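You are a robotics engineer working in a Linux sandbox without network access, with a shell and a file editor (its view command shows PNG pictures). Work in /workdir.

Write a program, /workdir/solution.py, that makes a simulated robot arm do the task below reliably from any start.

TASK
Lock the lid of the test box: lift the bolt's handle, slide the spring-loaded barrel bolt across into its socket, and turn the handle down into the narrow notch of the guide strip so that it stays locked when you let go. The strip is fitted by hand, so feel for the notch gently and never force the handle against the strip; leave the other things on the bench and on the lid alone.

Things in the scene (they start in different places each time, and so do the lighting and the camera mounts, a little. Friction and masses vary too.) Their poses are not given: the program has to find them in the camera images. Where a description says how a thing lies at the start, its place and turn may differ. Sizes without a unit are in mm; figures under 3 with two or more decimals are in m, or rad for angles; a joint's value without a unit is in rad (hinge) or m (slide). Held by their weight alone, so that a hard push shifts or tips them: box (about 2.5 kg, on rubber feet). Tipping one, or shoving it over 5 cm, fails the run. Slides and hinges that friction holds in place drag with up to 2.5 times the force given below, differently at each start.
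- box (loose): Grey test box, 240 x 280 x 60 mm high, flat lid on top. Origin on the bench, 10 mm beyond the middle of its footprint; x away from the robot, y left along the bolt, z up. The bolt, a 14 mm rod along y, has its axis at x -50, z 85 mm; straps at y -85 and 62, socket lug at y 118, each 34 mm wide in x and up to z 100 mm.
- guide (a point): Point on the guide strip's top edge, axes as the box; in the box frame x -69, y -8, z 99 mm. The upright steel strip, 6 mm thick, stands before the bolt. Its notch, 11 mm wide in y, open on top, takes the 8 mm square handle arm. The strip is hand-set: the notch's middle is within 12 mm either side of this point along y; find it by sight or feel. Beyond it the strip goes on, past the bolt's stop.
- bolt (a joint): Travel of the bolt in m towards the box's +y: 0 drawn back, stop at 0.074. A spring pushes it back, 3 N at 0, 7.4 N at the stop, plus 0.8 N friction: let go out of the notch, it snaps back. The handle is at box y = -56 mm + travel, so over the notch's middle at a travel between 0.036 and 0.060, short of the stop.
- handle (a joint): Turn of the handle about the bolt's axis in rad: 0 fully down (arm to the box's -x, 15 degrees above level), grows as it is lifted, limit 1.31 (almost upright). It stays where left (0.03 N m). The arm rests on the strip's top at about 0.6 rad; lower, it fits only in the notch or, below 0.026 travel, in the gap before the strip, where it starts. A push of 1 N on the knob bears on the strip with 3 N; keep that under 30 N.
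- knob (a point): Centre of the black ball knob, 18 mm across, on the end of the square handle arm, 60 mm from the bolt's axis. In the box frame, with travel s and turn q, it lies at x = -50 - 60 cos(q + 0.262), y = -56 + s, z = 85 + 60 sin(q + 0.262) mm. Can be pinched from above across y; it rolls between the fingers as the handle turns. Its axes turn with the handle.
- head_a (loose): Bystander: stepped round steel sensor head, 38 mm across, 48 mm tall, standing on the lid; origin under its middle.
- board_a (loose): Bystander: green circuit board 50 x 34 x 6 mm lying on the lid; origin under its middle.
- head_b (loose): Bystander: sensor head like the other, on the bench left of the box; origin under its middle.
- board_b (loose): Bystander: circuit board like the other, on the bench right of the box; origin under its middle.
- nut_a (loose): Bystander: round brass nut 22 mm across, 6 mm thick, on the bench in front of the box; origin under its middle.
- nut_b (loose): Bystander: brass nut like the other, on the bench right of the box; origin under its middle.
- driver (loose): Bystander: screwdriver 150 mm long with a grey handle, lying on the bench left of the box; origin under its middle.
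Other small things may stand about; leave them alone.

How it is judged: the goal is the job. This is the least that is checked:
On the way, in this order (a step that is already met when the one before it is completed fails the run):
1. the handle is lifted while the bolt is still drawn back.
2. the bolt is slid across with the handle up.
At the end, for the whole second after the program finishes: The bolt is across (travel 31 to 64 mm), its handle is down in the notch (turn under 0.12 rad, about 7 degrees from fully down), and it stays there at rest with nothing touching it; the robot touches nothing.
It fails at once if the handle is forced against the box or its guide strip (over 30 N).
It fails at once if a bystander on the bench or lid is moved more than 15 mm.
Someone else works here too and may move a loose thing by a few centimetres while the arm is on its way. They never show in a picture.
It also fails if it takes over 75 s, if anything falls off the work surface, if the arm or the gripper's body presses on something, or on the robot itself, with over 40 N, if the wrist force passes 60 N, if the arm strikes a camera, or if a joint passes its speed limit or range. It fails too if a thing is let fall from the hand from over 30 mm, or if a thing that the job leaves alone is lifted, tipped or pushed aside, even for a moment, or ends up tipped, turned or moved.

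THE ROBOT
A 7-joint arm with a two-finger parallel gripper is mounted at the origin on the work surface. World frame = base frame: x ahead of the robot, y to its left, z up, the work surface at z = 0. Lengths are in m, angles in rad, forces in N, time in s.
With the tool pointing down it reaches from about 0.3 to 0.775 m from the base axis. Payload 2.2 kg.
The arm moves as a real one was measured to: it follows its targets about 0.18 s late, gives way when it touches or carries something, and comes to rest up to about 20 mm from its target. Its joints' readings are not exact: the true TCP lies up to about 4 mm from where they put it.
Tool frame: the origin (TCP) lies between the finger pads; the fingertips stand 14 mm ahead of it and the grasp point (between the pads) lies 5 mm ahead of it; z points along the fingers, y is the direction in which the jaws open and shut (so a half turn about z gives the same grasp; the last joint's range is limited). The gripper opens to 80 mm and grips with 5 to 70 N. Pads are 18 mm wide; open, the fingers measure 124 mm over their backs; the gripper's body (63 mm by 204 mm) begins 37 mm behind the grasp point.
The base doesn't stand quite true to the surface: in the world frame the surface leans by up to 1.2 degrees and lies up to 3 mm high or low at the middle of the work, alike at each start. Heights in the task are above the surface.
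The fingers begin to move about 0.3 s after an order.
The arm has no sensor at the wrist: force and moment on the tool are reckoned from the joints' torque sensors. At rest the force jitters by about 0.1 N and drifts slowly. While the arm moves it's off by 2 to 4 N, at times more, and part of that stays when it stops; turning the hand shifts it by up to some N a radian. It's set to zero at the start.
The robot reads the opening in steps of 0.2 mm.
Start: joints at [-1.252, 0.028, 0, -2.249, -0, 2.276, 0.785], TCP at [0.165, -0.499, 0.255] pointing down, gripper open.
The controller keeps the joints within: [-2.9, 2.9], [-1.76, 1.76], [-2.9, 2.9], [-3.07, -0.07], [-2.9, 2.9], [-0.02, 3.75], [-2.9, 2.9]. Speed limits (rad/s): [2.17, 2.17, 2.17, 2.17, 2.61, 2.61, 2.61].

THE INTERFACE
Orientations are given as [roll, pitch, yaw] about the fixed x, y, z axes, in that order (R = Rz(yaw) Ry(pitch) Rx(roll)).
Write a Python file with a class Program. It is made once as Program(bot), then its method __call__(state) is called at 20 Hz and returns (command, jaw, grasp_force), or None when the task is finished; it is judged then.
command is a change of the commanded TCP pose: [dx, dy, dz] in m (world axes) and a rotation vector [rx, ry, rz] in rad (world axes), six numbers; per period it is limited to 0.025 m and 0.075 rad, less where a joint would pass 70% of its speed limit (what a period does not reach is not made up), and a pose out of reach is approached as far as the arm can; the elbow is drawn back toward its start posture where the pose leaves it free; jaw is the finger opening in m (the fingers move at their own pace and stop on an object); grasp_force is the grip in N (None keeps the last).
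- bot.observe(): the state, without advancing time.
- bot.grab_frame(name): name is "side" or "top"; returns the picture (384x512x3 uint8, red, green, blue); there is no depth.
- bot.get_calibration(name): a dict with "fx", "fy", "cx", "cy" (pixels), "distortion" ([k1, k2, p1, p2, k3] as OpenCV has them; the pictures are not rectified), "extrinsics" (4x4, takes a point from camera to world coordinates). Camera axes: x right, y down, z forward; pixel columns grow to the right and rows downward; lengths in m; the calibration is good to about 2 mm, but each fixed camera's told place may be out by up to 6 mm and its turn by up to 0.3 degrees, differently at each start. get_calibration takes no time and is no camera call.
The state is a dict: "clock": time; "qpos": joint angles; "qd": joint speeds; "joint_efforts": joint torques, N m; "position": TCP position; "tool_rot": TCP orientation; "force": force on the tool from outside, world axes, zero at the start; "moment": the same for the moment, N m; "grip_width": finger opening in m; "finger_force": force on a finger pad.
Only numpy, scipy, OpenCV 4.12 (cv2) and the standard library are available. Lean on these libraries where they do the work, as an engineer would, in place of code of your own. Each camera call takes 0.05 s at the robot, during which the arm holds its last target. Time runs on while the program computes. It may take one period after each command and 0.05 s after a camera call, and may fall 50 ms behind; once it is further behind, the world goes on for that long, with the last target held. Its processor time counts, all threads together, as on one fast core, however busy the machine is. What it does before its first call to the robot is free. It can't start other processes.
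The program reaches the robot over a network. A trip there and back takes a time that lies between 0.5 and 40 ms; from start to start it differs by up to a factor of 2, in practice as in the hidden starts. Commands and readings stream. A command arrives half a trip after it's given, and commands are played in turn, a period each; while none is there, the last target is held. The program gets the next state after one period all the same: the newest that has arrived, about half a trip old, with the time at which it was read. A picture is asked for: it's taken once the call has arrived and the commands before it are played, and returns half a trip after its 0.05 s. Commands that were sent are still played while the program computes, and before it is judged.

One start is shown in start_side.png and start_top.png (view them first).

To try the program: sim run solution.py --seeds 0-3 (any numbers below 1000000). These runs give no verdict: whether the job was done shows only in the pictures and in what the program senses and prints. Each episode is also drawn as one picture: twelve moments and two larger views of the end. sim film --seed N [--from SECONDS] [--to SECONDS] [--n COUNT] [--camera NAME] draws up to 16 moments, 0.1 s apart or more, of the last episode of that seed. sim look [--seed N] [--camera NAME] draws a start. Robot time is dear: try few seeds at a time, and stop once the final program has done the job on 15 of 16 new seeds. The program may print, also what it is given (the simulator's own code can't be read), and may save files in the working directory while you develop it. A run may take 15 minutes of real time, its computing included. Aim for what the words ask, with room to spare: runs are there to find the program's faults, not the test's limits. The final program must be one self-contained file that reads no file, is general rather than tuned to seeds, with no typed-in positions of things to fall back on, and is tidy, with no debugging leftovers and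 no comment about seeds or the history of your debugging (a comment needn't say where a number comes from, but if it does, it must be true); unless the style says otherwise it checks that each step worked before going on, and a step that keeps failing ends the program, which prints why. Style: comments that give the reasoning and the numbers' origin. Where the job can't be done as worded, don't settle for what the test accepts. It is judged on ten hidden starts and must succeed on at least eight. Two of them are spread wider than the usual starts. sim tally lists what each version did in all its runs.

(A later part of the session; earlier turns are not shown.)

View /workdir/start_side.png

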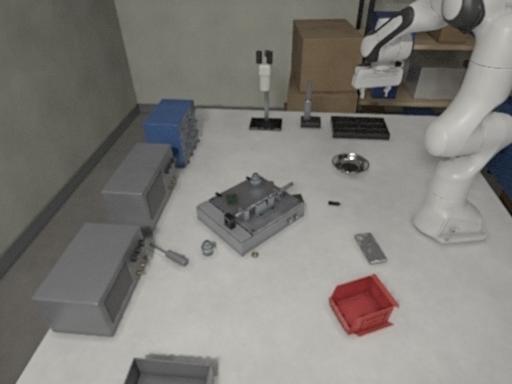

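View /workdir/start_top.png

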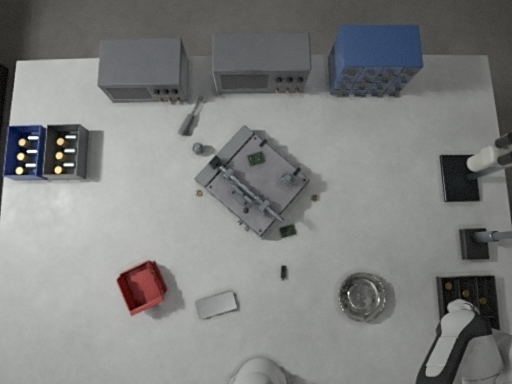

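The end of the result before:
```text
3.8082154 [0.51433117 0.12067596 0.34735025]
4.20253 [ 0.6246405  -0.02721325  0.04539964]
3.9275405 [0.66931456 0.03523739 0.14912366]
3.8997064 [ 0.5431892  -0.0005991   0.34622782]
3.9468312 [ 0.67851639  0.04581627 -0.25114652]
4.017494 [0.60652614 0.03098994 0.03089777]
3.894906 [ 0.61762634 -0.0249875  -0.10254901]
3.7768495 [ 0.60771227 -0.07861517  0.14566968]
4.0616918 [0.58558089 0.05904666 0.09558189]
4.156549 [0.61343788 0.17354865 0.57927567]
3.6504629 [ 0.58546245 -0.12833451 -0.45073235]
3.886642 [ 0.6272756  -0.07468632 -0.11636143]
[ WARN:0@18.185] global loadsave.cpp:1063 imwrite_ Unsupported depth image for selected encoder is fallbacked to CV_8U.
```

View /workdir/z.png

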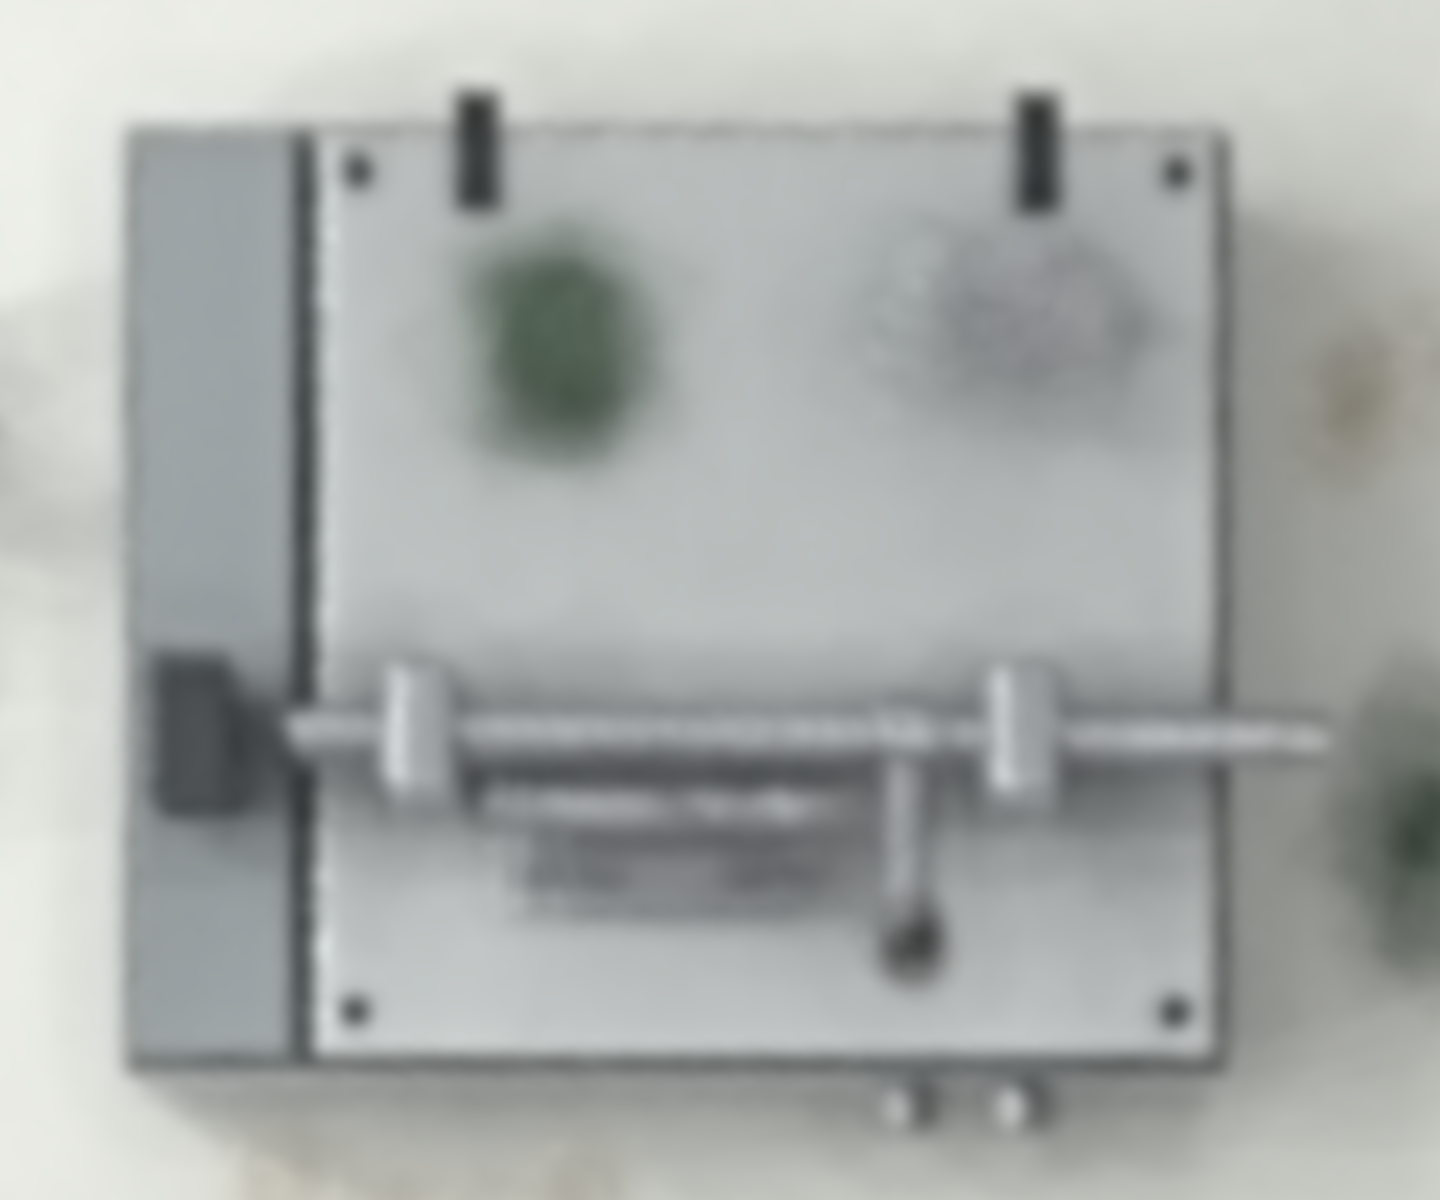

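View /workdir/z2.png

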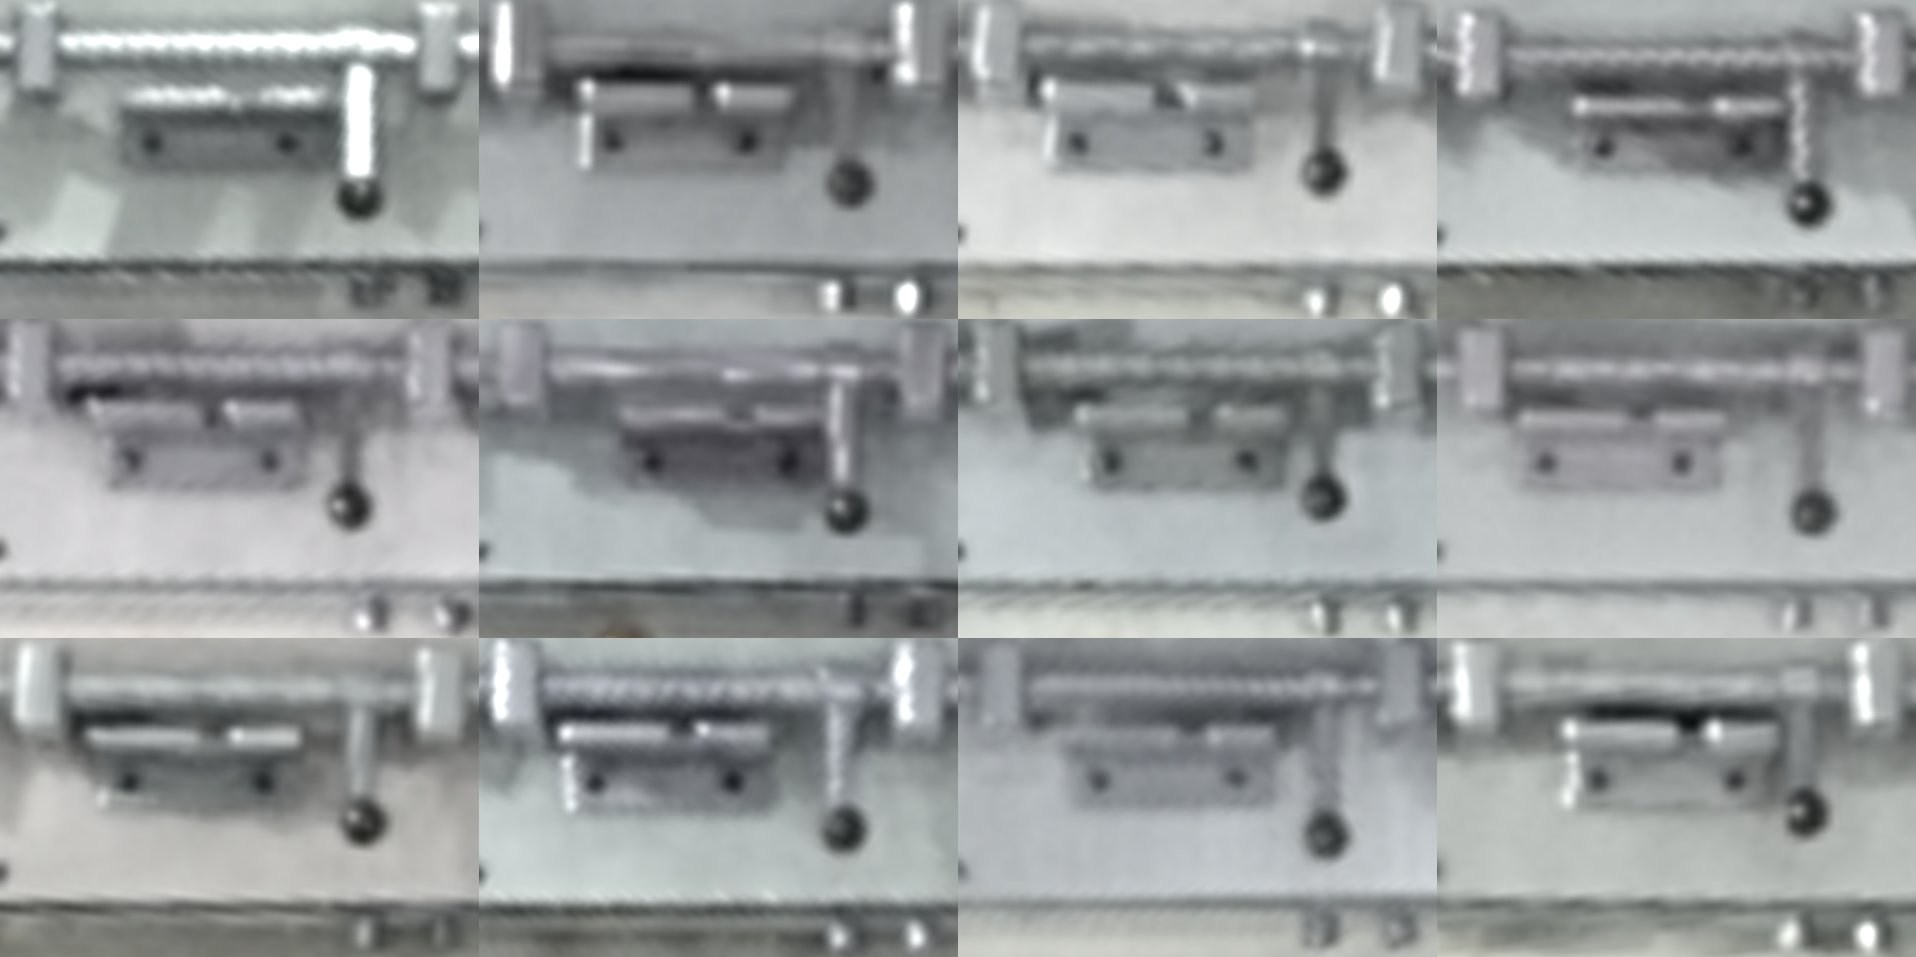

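```bash
cd /workdir; cat > exp1.py <<'E'
import numpy as np, pickle, cv2
from scipy.spatial.transform import Rotation as Rot
class Program:
    def __init__(s,bot):
        s.bot=bot;s.log=[];s.g=s.run();s.jaw=.08;s.cmd=None;s.tag='';s.ims=[]
    def __call__(s,st):
        s.st=st
        if s.cmd is None: s.cmd=st['position'].copy()
        try: c=next(s.g)
        except StopIteration:
            pickle.dump((s.log,s.ims,[s.bot.get_calibration(c) for c in('top','side')]),open('/workdir/data/exp1.pkl','wb'));return None
        s.cmd=s.cmd+c[:3];s.log.append(dict(st,cmd=s.cmd.copy(),tag=s.tag,jaw=s.jaw))
        return c,s.jaw,10
    def move(s,d,T,r=(0,0,0),smooth=True):
        n=int(T*20);u=np.linspace(0,1,n+1)
        if smooth:u=u*u*(3-2*u)
        for k in np.diff(u): yield np.r_[d,r]*k
    def wait(s,T): yield from s.move((0,0,0),T)
    def snap(s): s.ims.append([s.bot.grab_frame(c) for c in('top','side')])
    def run(s):
        s.snap();yaw=.045
        yield from s.move(np.array([.517,-.088,.22])-s.cmd,3,(0,0,1.252+yaw));s.jaw=0
        yield from s.wait(1.5);s.snap()
        yield from s.move((0,.07,-.06),1.5)
        yield from s.wait(1);s.snap()
        for ax in range(3):
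            e=np.eye(3)[ax]
            for sg in(1,-1):
                yield from s.move(e*.02*sg,2.5,smooth=False);yield from s.wait(.6)
        yield from s.move((-.005,.03,-.06),1.5);yield from s.wait(1)
        f0=s.st['force'].copy()
        for i in range(160):
            yield np.array([0,0,-.0004,0,0,0])
            if s.st['force'][2]-f0[2]>14:break
        yield from s.wait(1);s.snap()
        yield from s.move((0,0,.025),3,smooth=False);yield from s.wait(.5)
        s.jaw=.05;yield from s.wait(1.5)
        for i in range(30):
            s.jaw-=.0005;yield np.zeros(6)
        yield from s.wait(1)
E
sim run exp1.py --seeds 2; cat > p1.py <<'E'
import pickle,numpy as np,cv2
L,ims,cal=pickle.load(open('data/exp1.pkl','rb'))
cv2.imwrite('z2.png',np.vstack([np.hstack([i[k] for i in ims]) for k in(0,1)])[...,::-1])
np.set_printoptions(precision=2,suppress=True,linewidth=200)
for l in L[55::4]: print('%.2f'%l['clock'],l['cmd']*1e3,(l['position']-l['cmd'])*1e3,l['force'],np.degrees(l['tool_rot']),'%.1f %.1f'%(l['jaw']*1e3,l['grip_width']*1e3))
E
python3 p1.py; python3 -c "import matplotlib"
```

View /workdir/z2.png

```text
seed 2: ran (44.89 s)
  peaks (forces smoothed over 0.04 s; joint_speed as a share of its limit): {'wrist_N': 17.21, 'joint_speed': 0.18}
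seed 2 drawn, picture: /workdir/pics/film_13_2.png
1 run
2.87 [512.5  -93.21 220.42] [-25.28 -15.19   1.46] [-0.78  0.65 -0.51] [-179.99   -0.08   -3.39] 80.0 79.9
3.07 [517. -88. 220.] [-14.57  -3.94  -0.44] [-0.92 -0.31 -0.83] [-179.86   -0.22   -0.38] 80.0 79.9
3.27 [517. -88. 220.] [-6.99  3.85 -1.8 ] [-0.07 -0.3   0.31] [-179.72   -0.32    1.01] 0.0 79.9
3.47 [517. -88. 220.] [-5.9   2.96 -2.1 ] [0.42 0.12 0.52] [-179.74   -0.33    1.24] 0.0 78.3
3.67 [517. -88. 220.] [-5.92  1.96 -2.14] [0.89 0.21 0.94] [-179.83   -0.31    1.29] 0.0 60.2
3.87 [517. -88. 220.] [-5.85  2.03 -2.24] [0.76 0.3  1.24] [-179.9    -0.29    1.34] 0.0 40.2
4.07 [517. -88. 220.] [-5.82  1.92 -2.33] [1.03 0.27 1.32] [-179.97   -0.27    1.37] 0.0 20.2
4.27 [517. -88. 220.] [-5.81  1.69 -2.4 ] [0.99 0.34 1.57] [179.97  -0.25   1.4 ] 0.0 1.8
4.47 [517. -88. 220.] [-5.79  1.53 -2.46] [1.41 0.61 1.82] [179.91  -0.23   1.43] 0.0 0.5
4.79 [517.   -87.11 219.24] [-5.77  0.46 -1.77] [1.63 0.73 2.1 ] [179.82  -0.21   1.47] 0.0 0.5
4.99 [517.   -80.72 213.76] [-5.73 -5.6   3.6 ] [1.71 0.54 2.1 ] [179.8   -0.2    1.52] 0.0 0.5
5.19 [517.   -69.85 204.44] [ -5.6 -12.   10.3] [ 1.74 -0.65  2.53] [179.87   0.08   2.  ] 0.0 0.5
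5.39 [517.   -56.49 193.  ] [ -3.91 -15.94  14.69] [-0.94  0.05  2.56] [-179.93    0.34    3.02] 0.0 0.5
5.59 [517.   -42.64 181.12] [ -1.4  -17.14  15.62] [-1.23  0.76  1.75] [-179.68    0.36    3.47] 0.0 0.5
5.79 [517.   -30.28 170.52] [ -0.87 -14.8   13.63] [-0.51  0.32  2.63] [-179.45    0.38    3.47] 0.0 0.5
5.99 [517.   -21.4  162.92] [ -0.98 -10.3   10.16] [-1.12  0.83  2.24] [-179.26    0.4     3.4 ] 0.0 0.5
6.19 [517. -18. 160.] [-1.04 -3.93  4.74] [-0.3   1.24  1.53] [-179.15    0.44    3.34] 0.0 0.5
6.39 [517. -18. 160.] [-0.95  0.37  0.51] [1.02 0.16 0.78] [-179.14    0.49    3.35] 0.0 0.5
6.59 [517. -18. 160.] [-0.94 -0.15  0.06] [0.42 0.48 0.87] [-179.24    0.5     3.31] 0.0 0.5
6.79 [517. -18. 160.] [-0.95 -0.75 -0.05] [0.73 0.87 0.54] [-179.34    0.51    3.28] 0.0 0.5
6.99 [517. -18. 160.] [-0.95 -0.79 -0.14] [0.62 1.01 0.81] [-179.43    0.52    3.3 ] 0.0 0.5
7.19 [517. -18. 160.] [-0.95 -0.9  -0.22] [0.47 1.08 0.9 ] [-179.52    0.53    3.32] 0.0 0.5
7.52 [518.6 -18.  160. ] [-2.54 -1.05 -0.3 ] [0.25 1.35 0.81] [-179.61    0.53    3.33] 0.0 0.5
7.72 [520.2 -18.  160. ] [-4.06 -1.2  -0.32] [0.21 1.33 0.58] [-179.67    0.52    3.33] 0.0 0.5
7.92 [521.8 -18.  160. ] [-5.56 -1.2  -0.33] [0.1  1.32 0.55] [-179.74    0.49    3.36] 0.0 0.5
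8.12 [523.4 -18.  160. ] [-7.05 -1.23 -0.33] [0.07 1.44 0.73] [-179.81    0.47    3.37] 0.0 0.5
8.32 [525. -18. 160.] [-8.54 -1.28 -0.33] [-0.02  1.37  0.6 ] [-179.87    0.45    3.39] 0.0 0.5
8.52 [526.6 -18.  160. ] [-9.85 -1.32 -0.3 ] [-0.07  1.26  0.56] [-179.92    0.42    3.4 ] 0.0 0.5
8.72 [528.2 -18.  160. ] [-10.06  -1.38  -0.21] [-0.68  0.87  0.05] [-179.97    0.36    3.41] 0.0 0.5
8.92 [529.8 -18.  160. ] [-9.91 -1.45 -0.34] [-0.21  0.59 -0.09] [179.99   0.29   3.42] 0.0 0.5
9.12 [531.4 -18.  160. ] [-9.73 -1.52 -0.49] [-0.51  1.14  0.05] [179.95   0.23   3.43] 0.0 0.5
9.32 [533. -18. 160.] [-9.57 -1.58 -0.58] [-0.93  0.43 -0.42] [179.91   0.16   3.44] 0.0 0.5
9.52 [534.6 -18.  160. ] [-9.42 -1.63 -0.67] [-1.29  0.16 -0.03] [179.88   0.09   3.45] 0.0 0.5
9.72 [536.2 -18.  160. ] [-9.27 -1.69 -0.76] [-1.32  0.4   0.59] [179.84   0.02   3.46] 0.0 0.5
9.92 [537. -18. 160.] [-8.32 -1.74 -0.86] [-1.73  0.31 -0.27] [179.81  -0.05   3.47] 0.0 0.5
10.12 [537. -18. 160.] [-7.01 -1.8  -1.04] [-1.47  0.32 -0.35] [179.78  -0.09   3.48] 0.0 0.5
10.32 [537. -18. 160.] [-6.79 -1.86 -1.18] [-1.52  0.31 -0.44] [179.75  -0.08   3.48] 0.0 0.5
10.52 [536.2 -18.  160. ] [-5.97 -1.91 -1.18] [-1.58  0.28 -0.42] [179.72  -0.08   3.49] 0.0 0.5
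10.72 [534.6 -18.  160. ] [-4.38 -1.98 -1.19] [-1.35  0.41 -0.39] [179.69  -0.08   3.49] 0.0 0.5
10.92 [533. -18. 160.] [-2.78 -2.08 -1.19] [-1.34  0.17 -0.47] [179.67  -0.07   3.49] 0.0 0.5
11.12 [531.4 -18.  160. ] [-1.19 -2.19 -1.2 ] [-1.23  0.18 -0.42] [179.64  -0.07   3.48] 0.0 0.5
11.32 [529.8 -18.  160. ] [ 0.41 -2.28 -1.21] [-1.19  0.19 -0.23] [179.62  -0.07   3.48] 0.0 0.5
11.52 [528.2 -18.  160. ] [ 2.   -2.37 -1.21] [-1.19  0.12 -0.35] [179.6   -0.06   3.48] 0.0 0.5
11.72 [526.6 -18.  160. ] [ 3.44 -2.45 -1.35] [-0.89  0.   -0.19] [179.58  -0.04   3.47] 0.0 0.5
11.92 [525. -18. 160.] [ 4.04 -2.51 -2.17] [ 0.14 -0.06  0.52] [179.58   0.08   3.47] 0.0 0.5
12.12 [523.4 -18.  160. ] [ 4.45 -2.54 -3.15] [ 0.97 -0.04  0.21] [179.58   0.23   3.47] 0.0 0.5
12.32 [521.8 -18.  160. ] [ 4.9  -2.58 -4.08] [ 1.47 -0.11  0.4 ] [179.58   0.37   3.46] 0.0 0.5
12.52 [520.2 -18.  160. ] [ 5.35 -2.6  -5.01] [ 1.97 -0.19  0.42] [179.58   0.51   3.45] 0.0 0.5
12.72 [518.6 -18.  160. ] [ 5.79 -2.6  -5.94] [ 1.58 -0.51  0.78] [179.59   0.65   3.43] 0.0 0.5
12.92 [517. -18. 160.] [ 6.19 -2.61 -6.76] [ 1.24 -0.67  0.87] [179.6    0.78   3.42] 0.0 0.5
13.12 [517. -18. 160.] [ 4.72 -2.62 -6.89] [ 1.49 -0.56  0.38] [179.61   0.87   3.4 ] 0.0 0.5
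13.32 [517. -18. 160.] [ 4.07 -2.6  -6.56] [ 1.3  -0.5   0.33] [179.6    0.87   3.39] 0.0 0.5
13.52 [517. -18. 160.] [ 3.99 -2.59 -6.5 ] [ 1.17 -0.66  0.3 ] [179.6    0.86   3.38] 0.0 0.5
13.72 [517.  -16.4 160. ] [ 3.98 -4.15 -6.52] [ 1.23 -0.72  0.25] [179.6    0.87   3.38] 0.0 0.5
13.92 [517.  -14.8 160. ] [ 3.99 -4.68 -6.54] [ 1.45 -1.15 -0.16] [179.61   0.87   3.47] 0.0 0.5
14.12 [517.  -13.2 160. ] [ 4.01 -4.62 -6.57] [ 0.76 -1.09 -0.62] [179.64   0.87   3.62] 0.0 0.5
14.32 [517.  -11.6 160. ] [ 4.02 -4.73 -6.6 ] [ 0.99 -0.69 -0.42] [179.66   0.87   3.75] 0.0 0.5
14.52 [517. -10. 160.] [ 4.03 -4.89 -6.61] [ 1.03 -0.97 -0.55] [179.67   0.87   3.88] 0.0 0.5
14.72 [517.   -8.4 160. ] [ 4.04 -4.97 -6.61] [ 1.28 -0.83 -0.72] [179.68   0.87   3.92] 0.0 0.5
14.92 [517.   -6.8 160. ] [ 4.04 -4.96 -6.61] [ 0.7  -0.78 -0.68] [179.67   0.87   3.92] 0.0 0.5
15.12 [517.   -5.2 160. ] [ 4.05 -4.99 -6.61] [ 0.09 -0.19 -0.63] [179.67   0.87   3.92] 0.0 0.5
15.32 [517.   -3.6 160. ] [ 4.05 -5.01 -6.61] [ 0.15  0.   -0.49] [179.67   0.87   3.92] 0.0 0.5
15.52 [517.  -2. 160.] [ 4.06 -5.04 -6.61] [0.25 0.38 0.34] [179.67   0.87   3.91] 0.0 0.5
15.72 [517.   -0.4 160. ] [ 4.07 -5.06 -6.61] [0.04 0.11 0.17] [179.66   0.87   3.91] 0.0 0.5
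15.92 [517.    1.2 160. ] [ 4.07 -5.07 -6.61] [-0.36  1.04  0.42] [179.66   0.86   3.91] 0.0 0.5
16.12 [517.   2. 160.] [ 4.08 -4.29 -6.61] [-0.54  0.92  0.99] [179.66   0.86   3.91] 0.0 0.5
16.32 [517.   2. 160.] [ 4.08 -3.09 -6.61] [0.06 0.71 0.76] [179.66   0.86   3.92] 0.0 0.5
16.52 [517.   2. 160.] [ 4.08 -2.99 -6.61] [0.1  0.65 0.67] [179.66   0.86   3.92] 0.0 0.5
16.72 [517.    1.2 160. ] [ 4.08 -2.19 -6.61] [0.12 0.69 0.68] [179.66   0.86   3.92] 0.0 0.5
16.92 [517.   -0.4 160. ] [ 4.07 -0.9  -6.62] [0.02 0.75 0.89] [179.65   0.86   3.88] 0.0 0.5
17.12 [517.  -2. 160.] [ 4.07 -0.62 -6.62] [0.11 1.83 0.27] [179.62   0.87   3.75] 0.0 0.5
17.32 [517.   -3.6 160. ] [ 4.06 -0.4  -6.62] [-0.18  2.37 -0.03] [179.59   0.87   3.61] 0.0 0.5
17.52 [517.   -5.2 160. ] [ 4.06 -0.09 -6.61] [ 0.02  2.52 -0.6 ] [179.57   0.87   3.47] 0.0 0.5
17.72 [517.   -6.8 160. ] [ 4.04  0.23 -6.61] [ 0.05  2.67 -0.51] [179.54   0.87   3.34] 0.0 0.5
17.92 [517.   -8.4 160. ] [ 4.03  0.57 -6.62] [-0.18  2.79 -0.5 ] [179.51   0.87   3.21] 0.0 0.5
18.12 [517. -10. 160.] [ 4.01  0.92 -6.62] [-0.08  3.07 -0.15] [179.48   0.87   3.08] 0.0 0.5
18.32 [517.  -11.6 160. ] [ 3.99  1.28 -6.61] [0.13 3.57 0.39] [179.46   0.87   2.96] 0.0 0.5
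18.52 [517.  -13.2 160. ] [ 3.97  1.66 -6.62] [-0.23  3.81  0.39] [179.43   0.87   2.83] 0.0 0.5
18.72 [517.  -14.8 160. ] [ 3.94  2.05 -6.61] [-0.17  3.63  0.31] [179.4    0.88   2.71] 0.0 0.5
18.92 [517.  -16.4 160. ] [ 3.92  2.45 -6.61] [-0.24  4.29  0.44] [179.38   0.88   2.58] 0.0 0.5
19.12 [517. -18. 160.] [ 3.88  2.87 -6.61] [-0.6   4.38  0.15] [179.35   0.88   2.46] 0.0 0.5
19.32 [517. -18. 160.] [ 3.85  1.69 -6.6 ] [-0.18  4.61  0.3 ] [179.33   0.88   2.34] 0.0 0.5
19.52 [517. -18. 160.] [ 3.84  1.26 -6.6 ] [-0.02  4.55  0.02] [179.33   0.88   2.29] 0.0 0.5
19.72 [517. -18. 160.] [ 3.84  1.26 -6.6 ] [-0.02  4.52  0.01] [179.33   0.88   2.29] 0.0 0.5
19.92 [517.  -18.  161.6] [ 3.85  1.26 -8.17] [-0.04  4.57 -0.12] [179.33   0.87   2.29] 0.0 0.5
20.12 [517.  -18.  163.2] [ 4.15  1.25 -8.9 ] [-0.43  4.   -0.79] [179.32   0.78   2.29] 0.0 0.5
20.32 [517.  -18.  164.8] [ 4.71  1.23 -8.87] [-0.91  3.54 -1.41] [179.31   0.6    2.29] 0.0 0.5
20.52 [517.  -18.  166.4] [ 5.22  1.18 -8.91] [-0.87  2.86 -1.95] [179.3    0.43   2.29] 0.0 0.5
20.72 [517. -18. 168.] [ 5.61  1.13 -9.09] [-0.59  2.74 -2.32] [179.29   0.28   2.28] 0.0 0.5
20.92 [517.  -18.  169.6] [ 5.94  1.1  -9.25] [-0.72  2.65 -2.19] [179.28   0.13   2.28] 0.0 0.5
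21.12 [517.  -18.  171.2] [ 6.28  1.07 -9.39] [-0.61  3.16 -2.46] [179.27  -0.03   2.28] 0.0 0.5
21.32 [517.  -18.  172.8] [ 6.61  1.04 -9.54] [-0.74  3.16 -2.63] [179.26  -0.18   2.27] 0.0 0.5
21.52 [517.  -18.  174.4] [ 6.95  1.01 -9.69] [-0.63  2.99 -2.52] [179.25  -0.33   2.27] 0.0 0.5
21.72 [517. -18. 176.] [ 7.07  0.98 -9.83] [-0.54  2.67 -2.17] [179.25  -0.41   2.27] 0.0 0.5
21.92 [517.  -18.  177.6] [ 6.94  0.96 -9.84] [-0.07  1.91 -2.33] [179.25  -0.41   2.26] 0.0 0.5
22.12 [517.  -18.  179.2] [ 6.8   0.94 -9.82] [ 0.4   1.73 -2.37] [179.25  -0.41   2.26] 0.0 0.5
22.32 [517. -18. 180.] [ 6.65  0.92 -9.05] [ 0.27  1.94 -2.21] [179.24  -0.41   2.26] 0.0 0.5
22.52 [517. -18. 180.] [ 6.57  0.91 -7.8 ] [ 0.19  1.22 -2.38] [179.24  -0.43   2.25] 0.0 0.5
22.72 [517. -18. 180.] [ 6.57  0.9  -7.65] [ 0.19  1.05 -2.51] [179.24  -0.43   2.25] 0.0 0.5
22.92 [517.  -18.  179.2] [ 6.56  0.88 -6.85] [ 0.16  1.08 -2.39] [179.24  -0.43   2.25] 0.0 0.5
23.12 [517.  -18.  177.6] [ 6.49  0.87 -5.31] [ 0.08  0.98 -2.22] [179.24  -0.42   2.25] 0.0 0.5
23.32 [517. -18. 176.] [ 5.82  0.87 -4.28] [ 0.08  1.12 -1.46] [179.25  -0.34   2.25] 0.0 0.5
23.52 [517.  -18.  174.4] [ 4.97  0.89 -3.4 ] [-0.08  0.96 -0.59] [179.25  -0.23   2.25] 0.0 0.5
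23.72 [517.  -18.  172.8] [ 4.15  0.91 -2.49] [-0.03  0.96 -0.16] [179.26  -0.13   2.24] 0.0 0.5
23.92 [517.  -18.  171.2] [ 3.34  0.92 -1.56] [0.09 0.92 0.84] [179.27  -0.03   2.24] 0.0 0.5
24.12 [517.  -18.  169.6] [ 2.54  0.94 -0.64] [0.46 1.24 1.04] [179.28   0.07   2.24] 0.0 0.5
24.32 [517. -18. 168.] [1.74 0.96 0.29] [0.81 1.05 1.2 ] [179.28   0.17   2.24] 0.0 0.5
24.52 [517.  -18.  166.4] [0.95 0.97 1.24] [0.88 1.05 1.18] [179.29   0.27   2.24] 0.0 0.5
24.72 [517.  -18.  164.8] [0.16 1.   2.18] [1.02 0.53 1.53] [179.3    0.37   2.24] 0.0 0.5
24.92 [517.  -18.  163.2] [-0.44  1.01  2.77] [1.   0.27 1.88] [179.3    0.49   2.24] 0.0 0.5
25.12 [517.  -18.  161.6] [-0.6   1.01  2.85] [0.85 0.5  1.98] [179.31   0.56   2.24] 0.0 0.5
25.32 [517. -18. 160.] [-0.58  1.01  2.73] [0.54 0.58 0.91] [179.31   0.57   2.24] 0.0 0.5
25.52 [517. -18. 160.] [-0.56  1.    1.13] [-0.02  0.53  1.48] [179.32   0.58   2.24] 0.0 0.5
25.72 [517. -18. 160.] [-0.57  1.    0.51] [-0.01  0.4   1.55] [179.32   0.59   2.24] 0.0 0.5
25.92 [517. -18. 160.] [-0.56  0.99  0.51] [0.05 0.37 1.67] [179.32   0.59   2.24] 0.0 0.5
26.12 [516.76 -16.54 157.08] [-0.31 -0.47  3.43] [0.06 0.32 1.7 ] [179.32   0.59   2.24] 0.0 0.5
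26.32 [516.12 -12.74 149.48] [ 0.19 -4.25  9.72] [-0.49  0.09  1.07] [179.32   0.53   2.25] 0.0 0.5
26.52 [515.24  -7.44 138.88] [ 0.25 -8.97 14.04] [-0.52 -0.51  0.51] [179.33   0.48   2.31] 0.0 0.5
26.72 [514.25  -1.5  127.  ] [  0.22 -11.29  15.45] [-1.46 -2.65  0.83] [179.42   0.48   2.69] 0.0 0.5
26.92 [513.3    4.22 115.56] [  0.19 -11.5   14.79] [-1.44 -1.24  2.21] [179.49   0.49   3.29] 0.0 0.5
27.12 [512.52   8.88 106.24] [  0.06 -10.52  12.23] [-1.65 -0.95  0.97] [179.55   0.5    3.73] 0.0 0.5
27.32 [512.06  11.62 100.76] [-0.18 -8.24  7.61] [-1.51 -0.22  1.07] [179.6    0.52   3.79] 0.0 0.5
27.52 [512.  12. 100.] [-0.62 -5.4   1.67] [-1.21 -0.52  1.32] [179.63   0.56   3.79] 0.0 0.5
27.72 [512.  12. 100.] [-0.85 -4.64 -0.25] [-0.98 -0.63  1.6 ] [179.63   0.59   3.8 ] 0.0 0.5
27.92 [512.  12. 100.] [-0.8  -4.64 -0.23] [-1.   -0.55  1.59] [179.63   0.57   3.8 ] 0.0 0.5
28.12 [512.  12. 100.] [-0.8  -4.64 -0.23] [-0.87 -0.54  1.48] [179.63   0.57   3.8 ] 0.0 0.5
28.32 [512.  12. 100.] [-0.8  -4.64 -0.23] [-0.9  -0.5   1.56] [179.63   0.57   3.8 ] 0.0 0.5
28.52 [512.   12.   99.2] [-0.8  -4.6   0.57] [-0.76 -0.62  1.51] [179.63   0.57   3.8 ] 0.0 0.5
28.72 [512.   12.   97.6] [-0.74 -4.5   2.18] [-0.61 -0.83  1.56] [179.63   0.55   3.81] 0.0 0.5
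28.92 [512.  12.  96.] [-0.7  -4.39  3.03] [-0.48 -0.34  1.79] [179.63   0.53   3.82] 0.0 0.5
29.12 [512.   12.   94.4] [-0.83 -4.31  2.86] [-0.34 -0.47  1.66] [179.64   0.53   3.83] 0.0 0.5
29.32 [512.   12.   92.8] [-0.97 -4.23  2.7 ] [-0.76 -0.59  1.62] [179.64   0.54   3.84] 0.0 0.5
29.52 [512.   12.   91.2] [-1.09 -4.15  2.71] [-1.21 -0.59  2.19] [179.65   0.53   3.85] 0.0 0.5
29.72 [512.   12.   89.6] [-1.21 -4.08  2.74] [-1.12 -0.4   2.04] [179.65   0.53   3.86] 0.0 0.5
29.92 [512.  12.  88.] [-1.34 -4.01  2.74] [-1.57 -0.57  1.85] [179.66   0.53   3.86] 0.0 0.5
30.12 [512.   12.   86.4] [-1.43 -3.95  2.8 ] [-1.59 -0.67  2.82] [179.66   0.52   3.87] 0.0 0.5
30.32 [512.   12.   84.8] [-1.3  -3.82  3.83] [-1.7  -0.38  2.95] [179.66   0.47   3.85] 0.0 0.5
30.52 [512.   12.   83.2] [-1.37 -3.66  4.22] [-1.73 -0.34  2.79] [179.67   0.45   3.86] 0.0 0.5
30.72 [512.   12.   81.6] [-1.56 -3.57  4.06] [-1.63 -0.38  2.48] [179.67   0.46   3.86] 0.0 0.5
30.92 [512.  12.  80.] [-1.74 -3.53  3.92] [-1.23 -0.52  2.49] [179.68   0.46   3.87] 0.0 0.5
31.12 [512.   12.   78.4] [-1.9  -3.49  3.89] [-1.02 -0.51  2.52] [179.68   0.46   3.87] 0.0 0.5
31.32 [512.   12.   76.8] [-2.08 -3.44  3.87] [-0.98 -0.27  2.41] [179.69   0.46   3.87] 0.0 0.5
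31.52 [512.   12.   75.2] [-2.3  -3.39  3.85] [-0.51  0.2   1.81] [179.7    0.47   3.86] 0.0 0.5
31.72 [512.   12.   73.6] [-2.51 -3.34  3.83] [-0.59  0.65  2.12] [179.71   0.48   3.86] 0.0 0.5
31.92 [512.  12.  72.] [-2.41 -3.31  4.5 ] [-0.96  1.    2.87] [179.71   0.42   3.84] 0.0 0.5
32.12 [512.   12.   70.4] [-2.25 -3.3   5.92] [-1.54  0.99  3.5 ] [179.71   0.36   3.79] 0.0 0.5
32.32 [512.   12.   68.8] [-2.08 -3.28  7.31] [-1.84  1.1   4.36] [179.71   0.3    3.72] 0.0 0.5
32.52 [512.   12.   67.2] [-1.88 -3.16  8.69] [-2.63  0.98  5.47] [179.71   0.24   3.66] 0.0 0.5
32.72 [512.   12.   65.6] [-1.52 -2.92 10.17] [-2.84  1.34  7.1 ] [179.71   0.12   3.62] 0.0 0.5
32.92 [512.  12.  64.] [-0.66 -2.43 12.1 ] [-2.7   1.24  6.92] [179.7   -0.12   3.67] 0.0 0.5
33.12 [512.   12.   62.4] [-0.46 -2.37 13.6 ] [-3.3   1.32  8.06] [179.7   -0.18   3.67] 0.0 0.5
33.32 [512.   12.   60.8] [-0.3  -2.35 15.09] [-3.9   1.26  9.18] [179.7   -0.23   3.6 ] 0.0 0.5
33.52 [512.   12.   59.2] [-0.12 -2.34 16.57] [-4.39  1.39  9.98] [179.7   -0.29   3.52] 0.0 0.5
33.72 [512.   12.   57.6] [ 0.06 -2.32 18.05] [-4.98  1.24 11.36] [179.7   -0.35   3.44] 0.0 0.5
33.92 [512.  12.  56.] [-0.   -0.22 17.93] [-4.38  2.5  11.85] [179.7   -0.41   3.59] 0.0 0.5
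34.12 [512.   12.   54.4] [ 0.49  1.64 19.43] [-2.35  1.92 10.88] [179.7   -0.57   3.75] 0.0 0.5
34.32 [512.   12.   52.8] [ 0.6   1.77 21.  ] [-2.91  1.57 11.91] [179.7   -0.61   3.76] 0.0 0.5
34.52 [512.   12.   51.2] [ 0.61  1.77 22.58] [-3.42  1.5  13.01] [179.7   -0.61   3.76] 0.0 0.5
34.72 [512.   12.   49.6] [ 0.6   1.77 24.15] [-4.11  1.5  14.16] [179.7   -0.61   3.77] 0.0 0.5
34.92 [512.  12.  48.] [ 0.6   1.77 25.73] [-4.75  1.44 15.34] [179.7   -0.61   3.76] 0.0 0.5
35.12 [512.  12.  48.] [ 0.6   1.77 25.71] [-5.24  1.42 16.18] [179.7   -0.61   3.76] 0.0 0.5
35.32 [512.  12.  48.] [ 0.6   1.77 25.72] [-5.12  1.43 16.15] [179.7   -0.61   3.77] 0.0 0.5
35.52 [512.  12.  48.] [ 0.6   1.77 25.72] [-5.16  1.38 16.16] [179.7   -0.61   3.77] 0.0 0.5
35.72 [512.  12.  48.] [ 0.6   1.77 25.72] [-5.14  1.35 16.1 ] [179.7   -0.61   3.77] 0.0 0.5
35.92 [512.  12.  48.] [ 0.6   1.77 25.71] [-5.1   1.42 16.09] [179.7   -0.61   3.76] 0.0 0.5
36.23 [512.    12.    49.67] [ 0.6   1.77 24.05] [-5.08  1.41 16.08] [179.7   -0.61   3.77] 0.0 0.5
36.43 [512.    12.    51.33] [ 0.6   1.77 22.38] [-5.07  1.4  16.1 ] [179.7   -0.61   3.76] 0.0 0.5
36.63 [512.  12.  53.] [ 0.6   1.77 20.71] [-5.13  1.38 16.11] [179.7   -0.61   3.77] 0.0 0.5
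36.83 [512.    12.    54.67] [ 0.6   1.77 19.05] [-5.12  1.38 16.1 ] [179.7   -0.61   3.77] 0.0 0.5
37.03 [512.    12.    56.33] [ 0.6   1.77 17.38] [-5.13  1.4  16.14] [179.7   -0.61   3.76] 0.0 0.5
37.23 [512.  12.  58.] [ 0.6   1.77 15.72] [-5.02  1.46 15.72] [179.7   -0.61   3.77] 0.0 0.5
37.43 [512.    12.    59.67] [ 0.62  1.78 14.08] [-4.72  1.53 14.68] [179.7   -0.61   3.77] 0.0 0.5
37.63 [512.    12.    61.33] [ 0.63  1.77 12.44] [-4.36  1.5  13.71] [179.7   -0.62   3.76] 0.0 0.5
37.83 [512.  12.  63.] [ 0.64  1.78 10.8 ] [-4.    1.55 12.61] [179.7   -0.62   3.77] 0.0 0.5
38.03 [512.    12.    64.67] [0.66 1.79 9.16] [-3.19  1.64 11.23] [179.7   -0.62   3.77] 0.0 0.5
38.23 [512.    12.    66.33] [0.67 1.81 7.52] [-2.36  1.61  9.84] [179.7   -0.62   3.77] 0.0 0.5
38.43 [512.  12.  68.] [0.68 1.84 5.89] [-1.7   1.71  8.58] [179.7   -0.63   3.77] 0.0 0.5
38.63 [512.    12.    69.67] [0.7  1.88 4.26] [-1.43  1.87  7.56] [179.7   -0.63   3.78] 0.0 0.5
38.83 [512.    12.    71.33] [0.73 1.92 2.65] [-1.38  1.96  6.63] [179.7   -0.64   3.78] 0.0 0.5
39.03 [512.  12.  73.] [0.77 1.93 1.07] [-1.47  2.1   5.75] [179.7   -0.65   3.78] 0.0 0.5
39.23 [512.  12.  73.] [0.81 1.93 1.14] [-1.63  2.1   5.24] [179.7   -0.66   3.78] 0.0 0.5
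39.43 [512.  12.  73.] [0.81 1.92 1.14] [-1.65  2.11  5.17] [179.7   -0.66   3.78] 0.0 0.5
39.63 [512.  12.  73.] [0.81 1.92 1.14] [-1.68  2.08  5.11] [179.7   -0.66   3.78] 50.0 0.5
39.83 [512.  12.  73.] [0.81 1.93 1.14] [-1.69  2.09  5.15] [179.7   -0.66   3.78] 50.0 0.5
40.03 [512.  12.  73.] [0.81 1.93 1.14] [-1.71  2.01  5.11] [179.7   -0.66   3.78] 50.0 10.4
40.23 [512.  12.  73.] [0.81 1.93 1.14] [-1.7   2.01  5.15] [179.7   -0.66   3.78] 50.0 30.2
40.43 [512.  12.  73.] [0.81 1.92 1.14] [-1.62  2.04  5.18] [179.7   -0.66   3.78] 50.0 48.4
40.63 [512.  12.  73.] [0.81 1.92 1.14] [-1.68  1.97  5.12] [179.7   -0.66   3.78] 50.0 49.9
40.83 [512.  12.  73.] [0.81 1.92 1.14] [-1.69  2.01  5.14] [179.7   -0.66   3.78] 50.0 49.9
41.03 [512.  12.  73.] [0.81 1.93 1.14] [-1.69  2.04  5.12] [179.7   -0.66   3.78] 50.0 49.9
41.23 [512.  12.  73.] [0.81 1.93 1.14] [-1.71  2.05  5.14] [179.7   -0.66   3.78] 48.0 49.9
41.43 [512.  12.  73.] [0.81 1.92 1.14] [-1.63  2.06  5.16] [179.7   -0.66   3.78] 46.0 49.7
41.63 [512.  12.  73.] [0.81 1.92 1.14] [-1.67  2.03  5.04] [179.7   -0.66   3.78] 44.0 47.9
41.83 [512.  12.  73.] [0.81 1.92 1.14] [-1.65  2.02  5.07] [179.7   -0.66   3.78] 42.0 45.9
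42.03 [512.  12.  73.] [0.81 1.93 1.14] [-1.72  2.09  5.04] [179.7   -0.66   3.78] 40.0 43.8
42.23 [512.  12.  73.] [0.81 1.92 1.14] [-1.73  2.09  5.09] [179.7   -0.66   3.78] 38.0 41.8
42.43 [512.  12.  73.] [0.81 1.93 1.14] [-1.66  2.07  5.17] [179.7   -0.66   3.78] 36.0 39.7
42.63 [512.  12.  73.] [0.81 1.93 1.14] [-1.67  2.08  5.13] [179.7   -0.66   3.78] 35.0 37.9
42.83 [512.  12.  73.] [0.81 1.92 1.14] [-1.69  2.05  5.12] [179.7   -0.66   3.78] 35.0 35.9
43.03 [512.  12.  73.] [0.81 1.93 1.14] [-1.76  2.02  5.11] [179.7   -0.66   3.78] 35.0 35.0
43.23 [512.  12.  73.] [0.81 1.92 1.14] [-1.7   2.03  5.12] [179.7   -0.66   3.78] 35.0 35.0
43.43 [512.  12.  73.] [0.81 1.92 1.14] [-1.71  1.98  5.11] [179.7   -0.66   3.78] 35.0 35.0
Traceback (most recent call last):
  File "<string>", line 1, in <module>
    import matplotlib
ModuleNotFoundError: No module named 'matplotlib'
```

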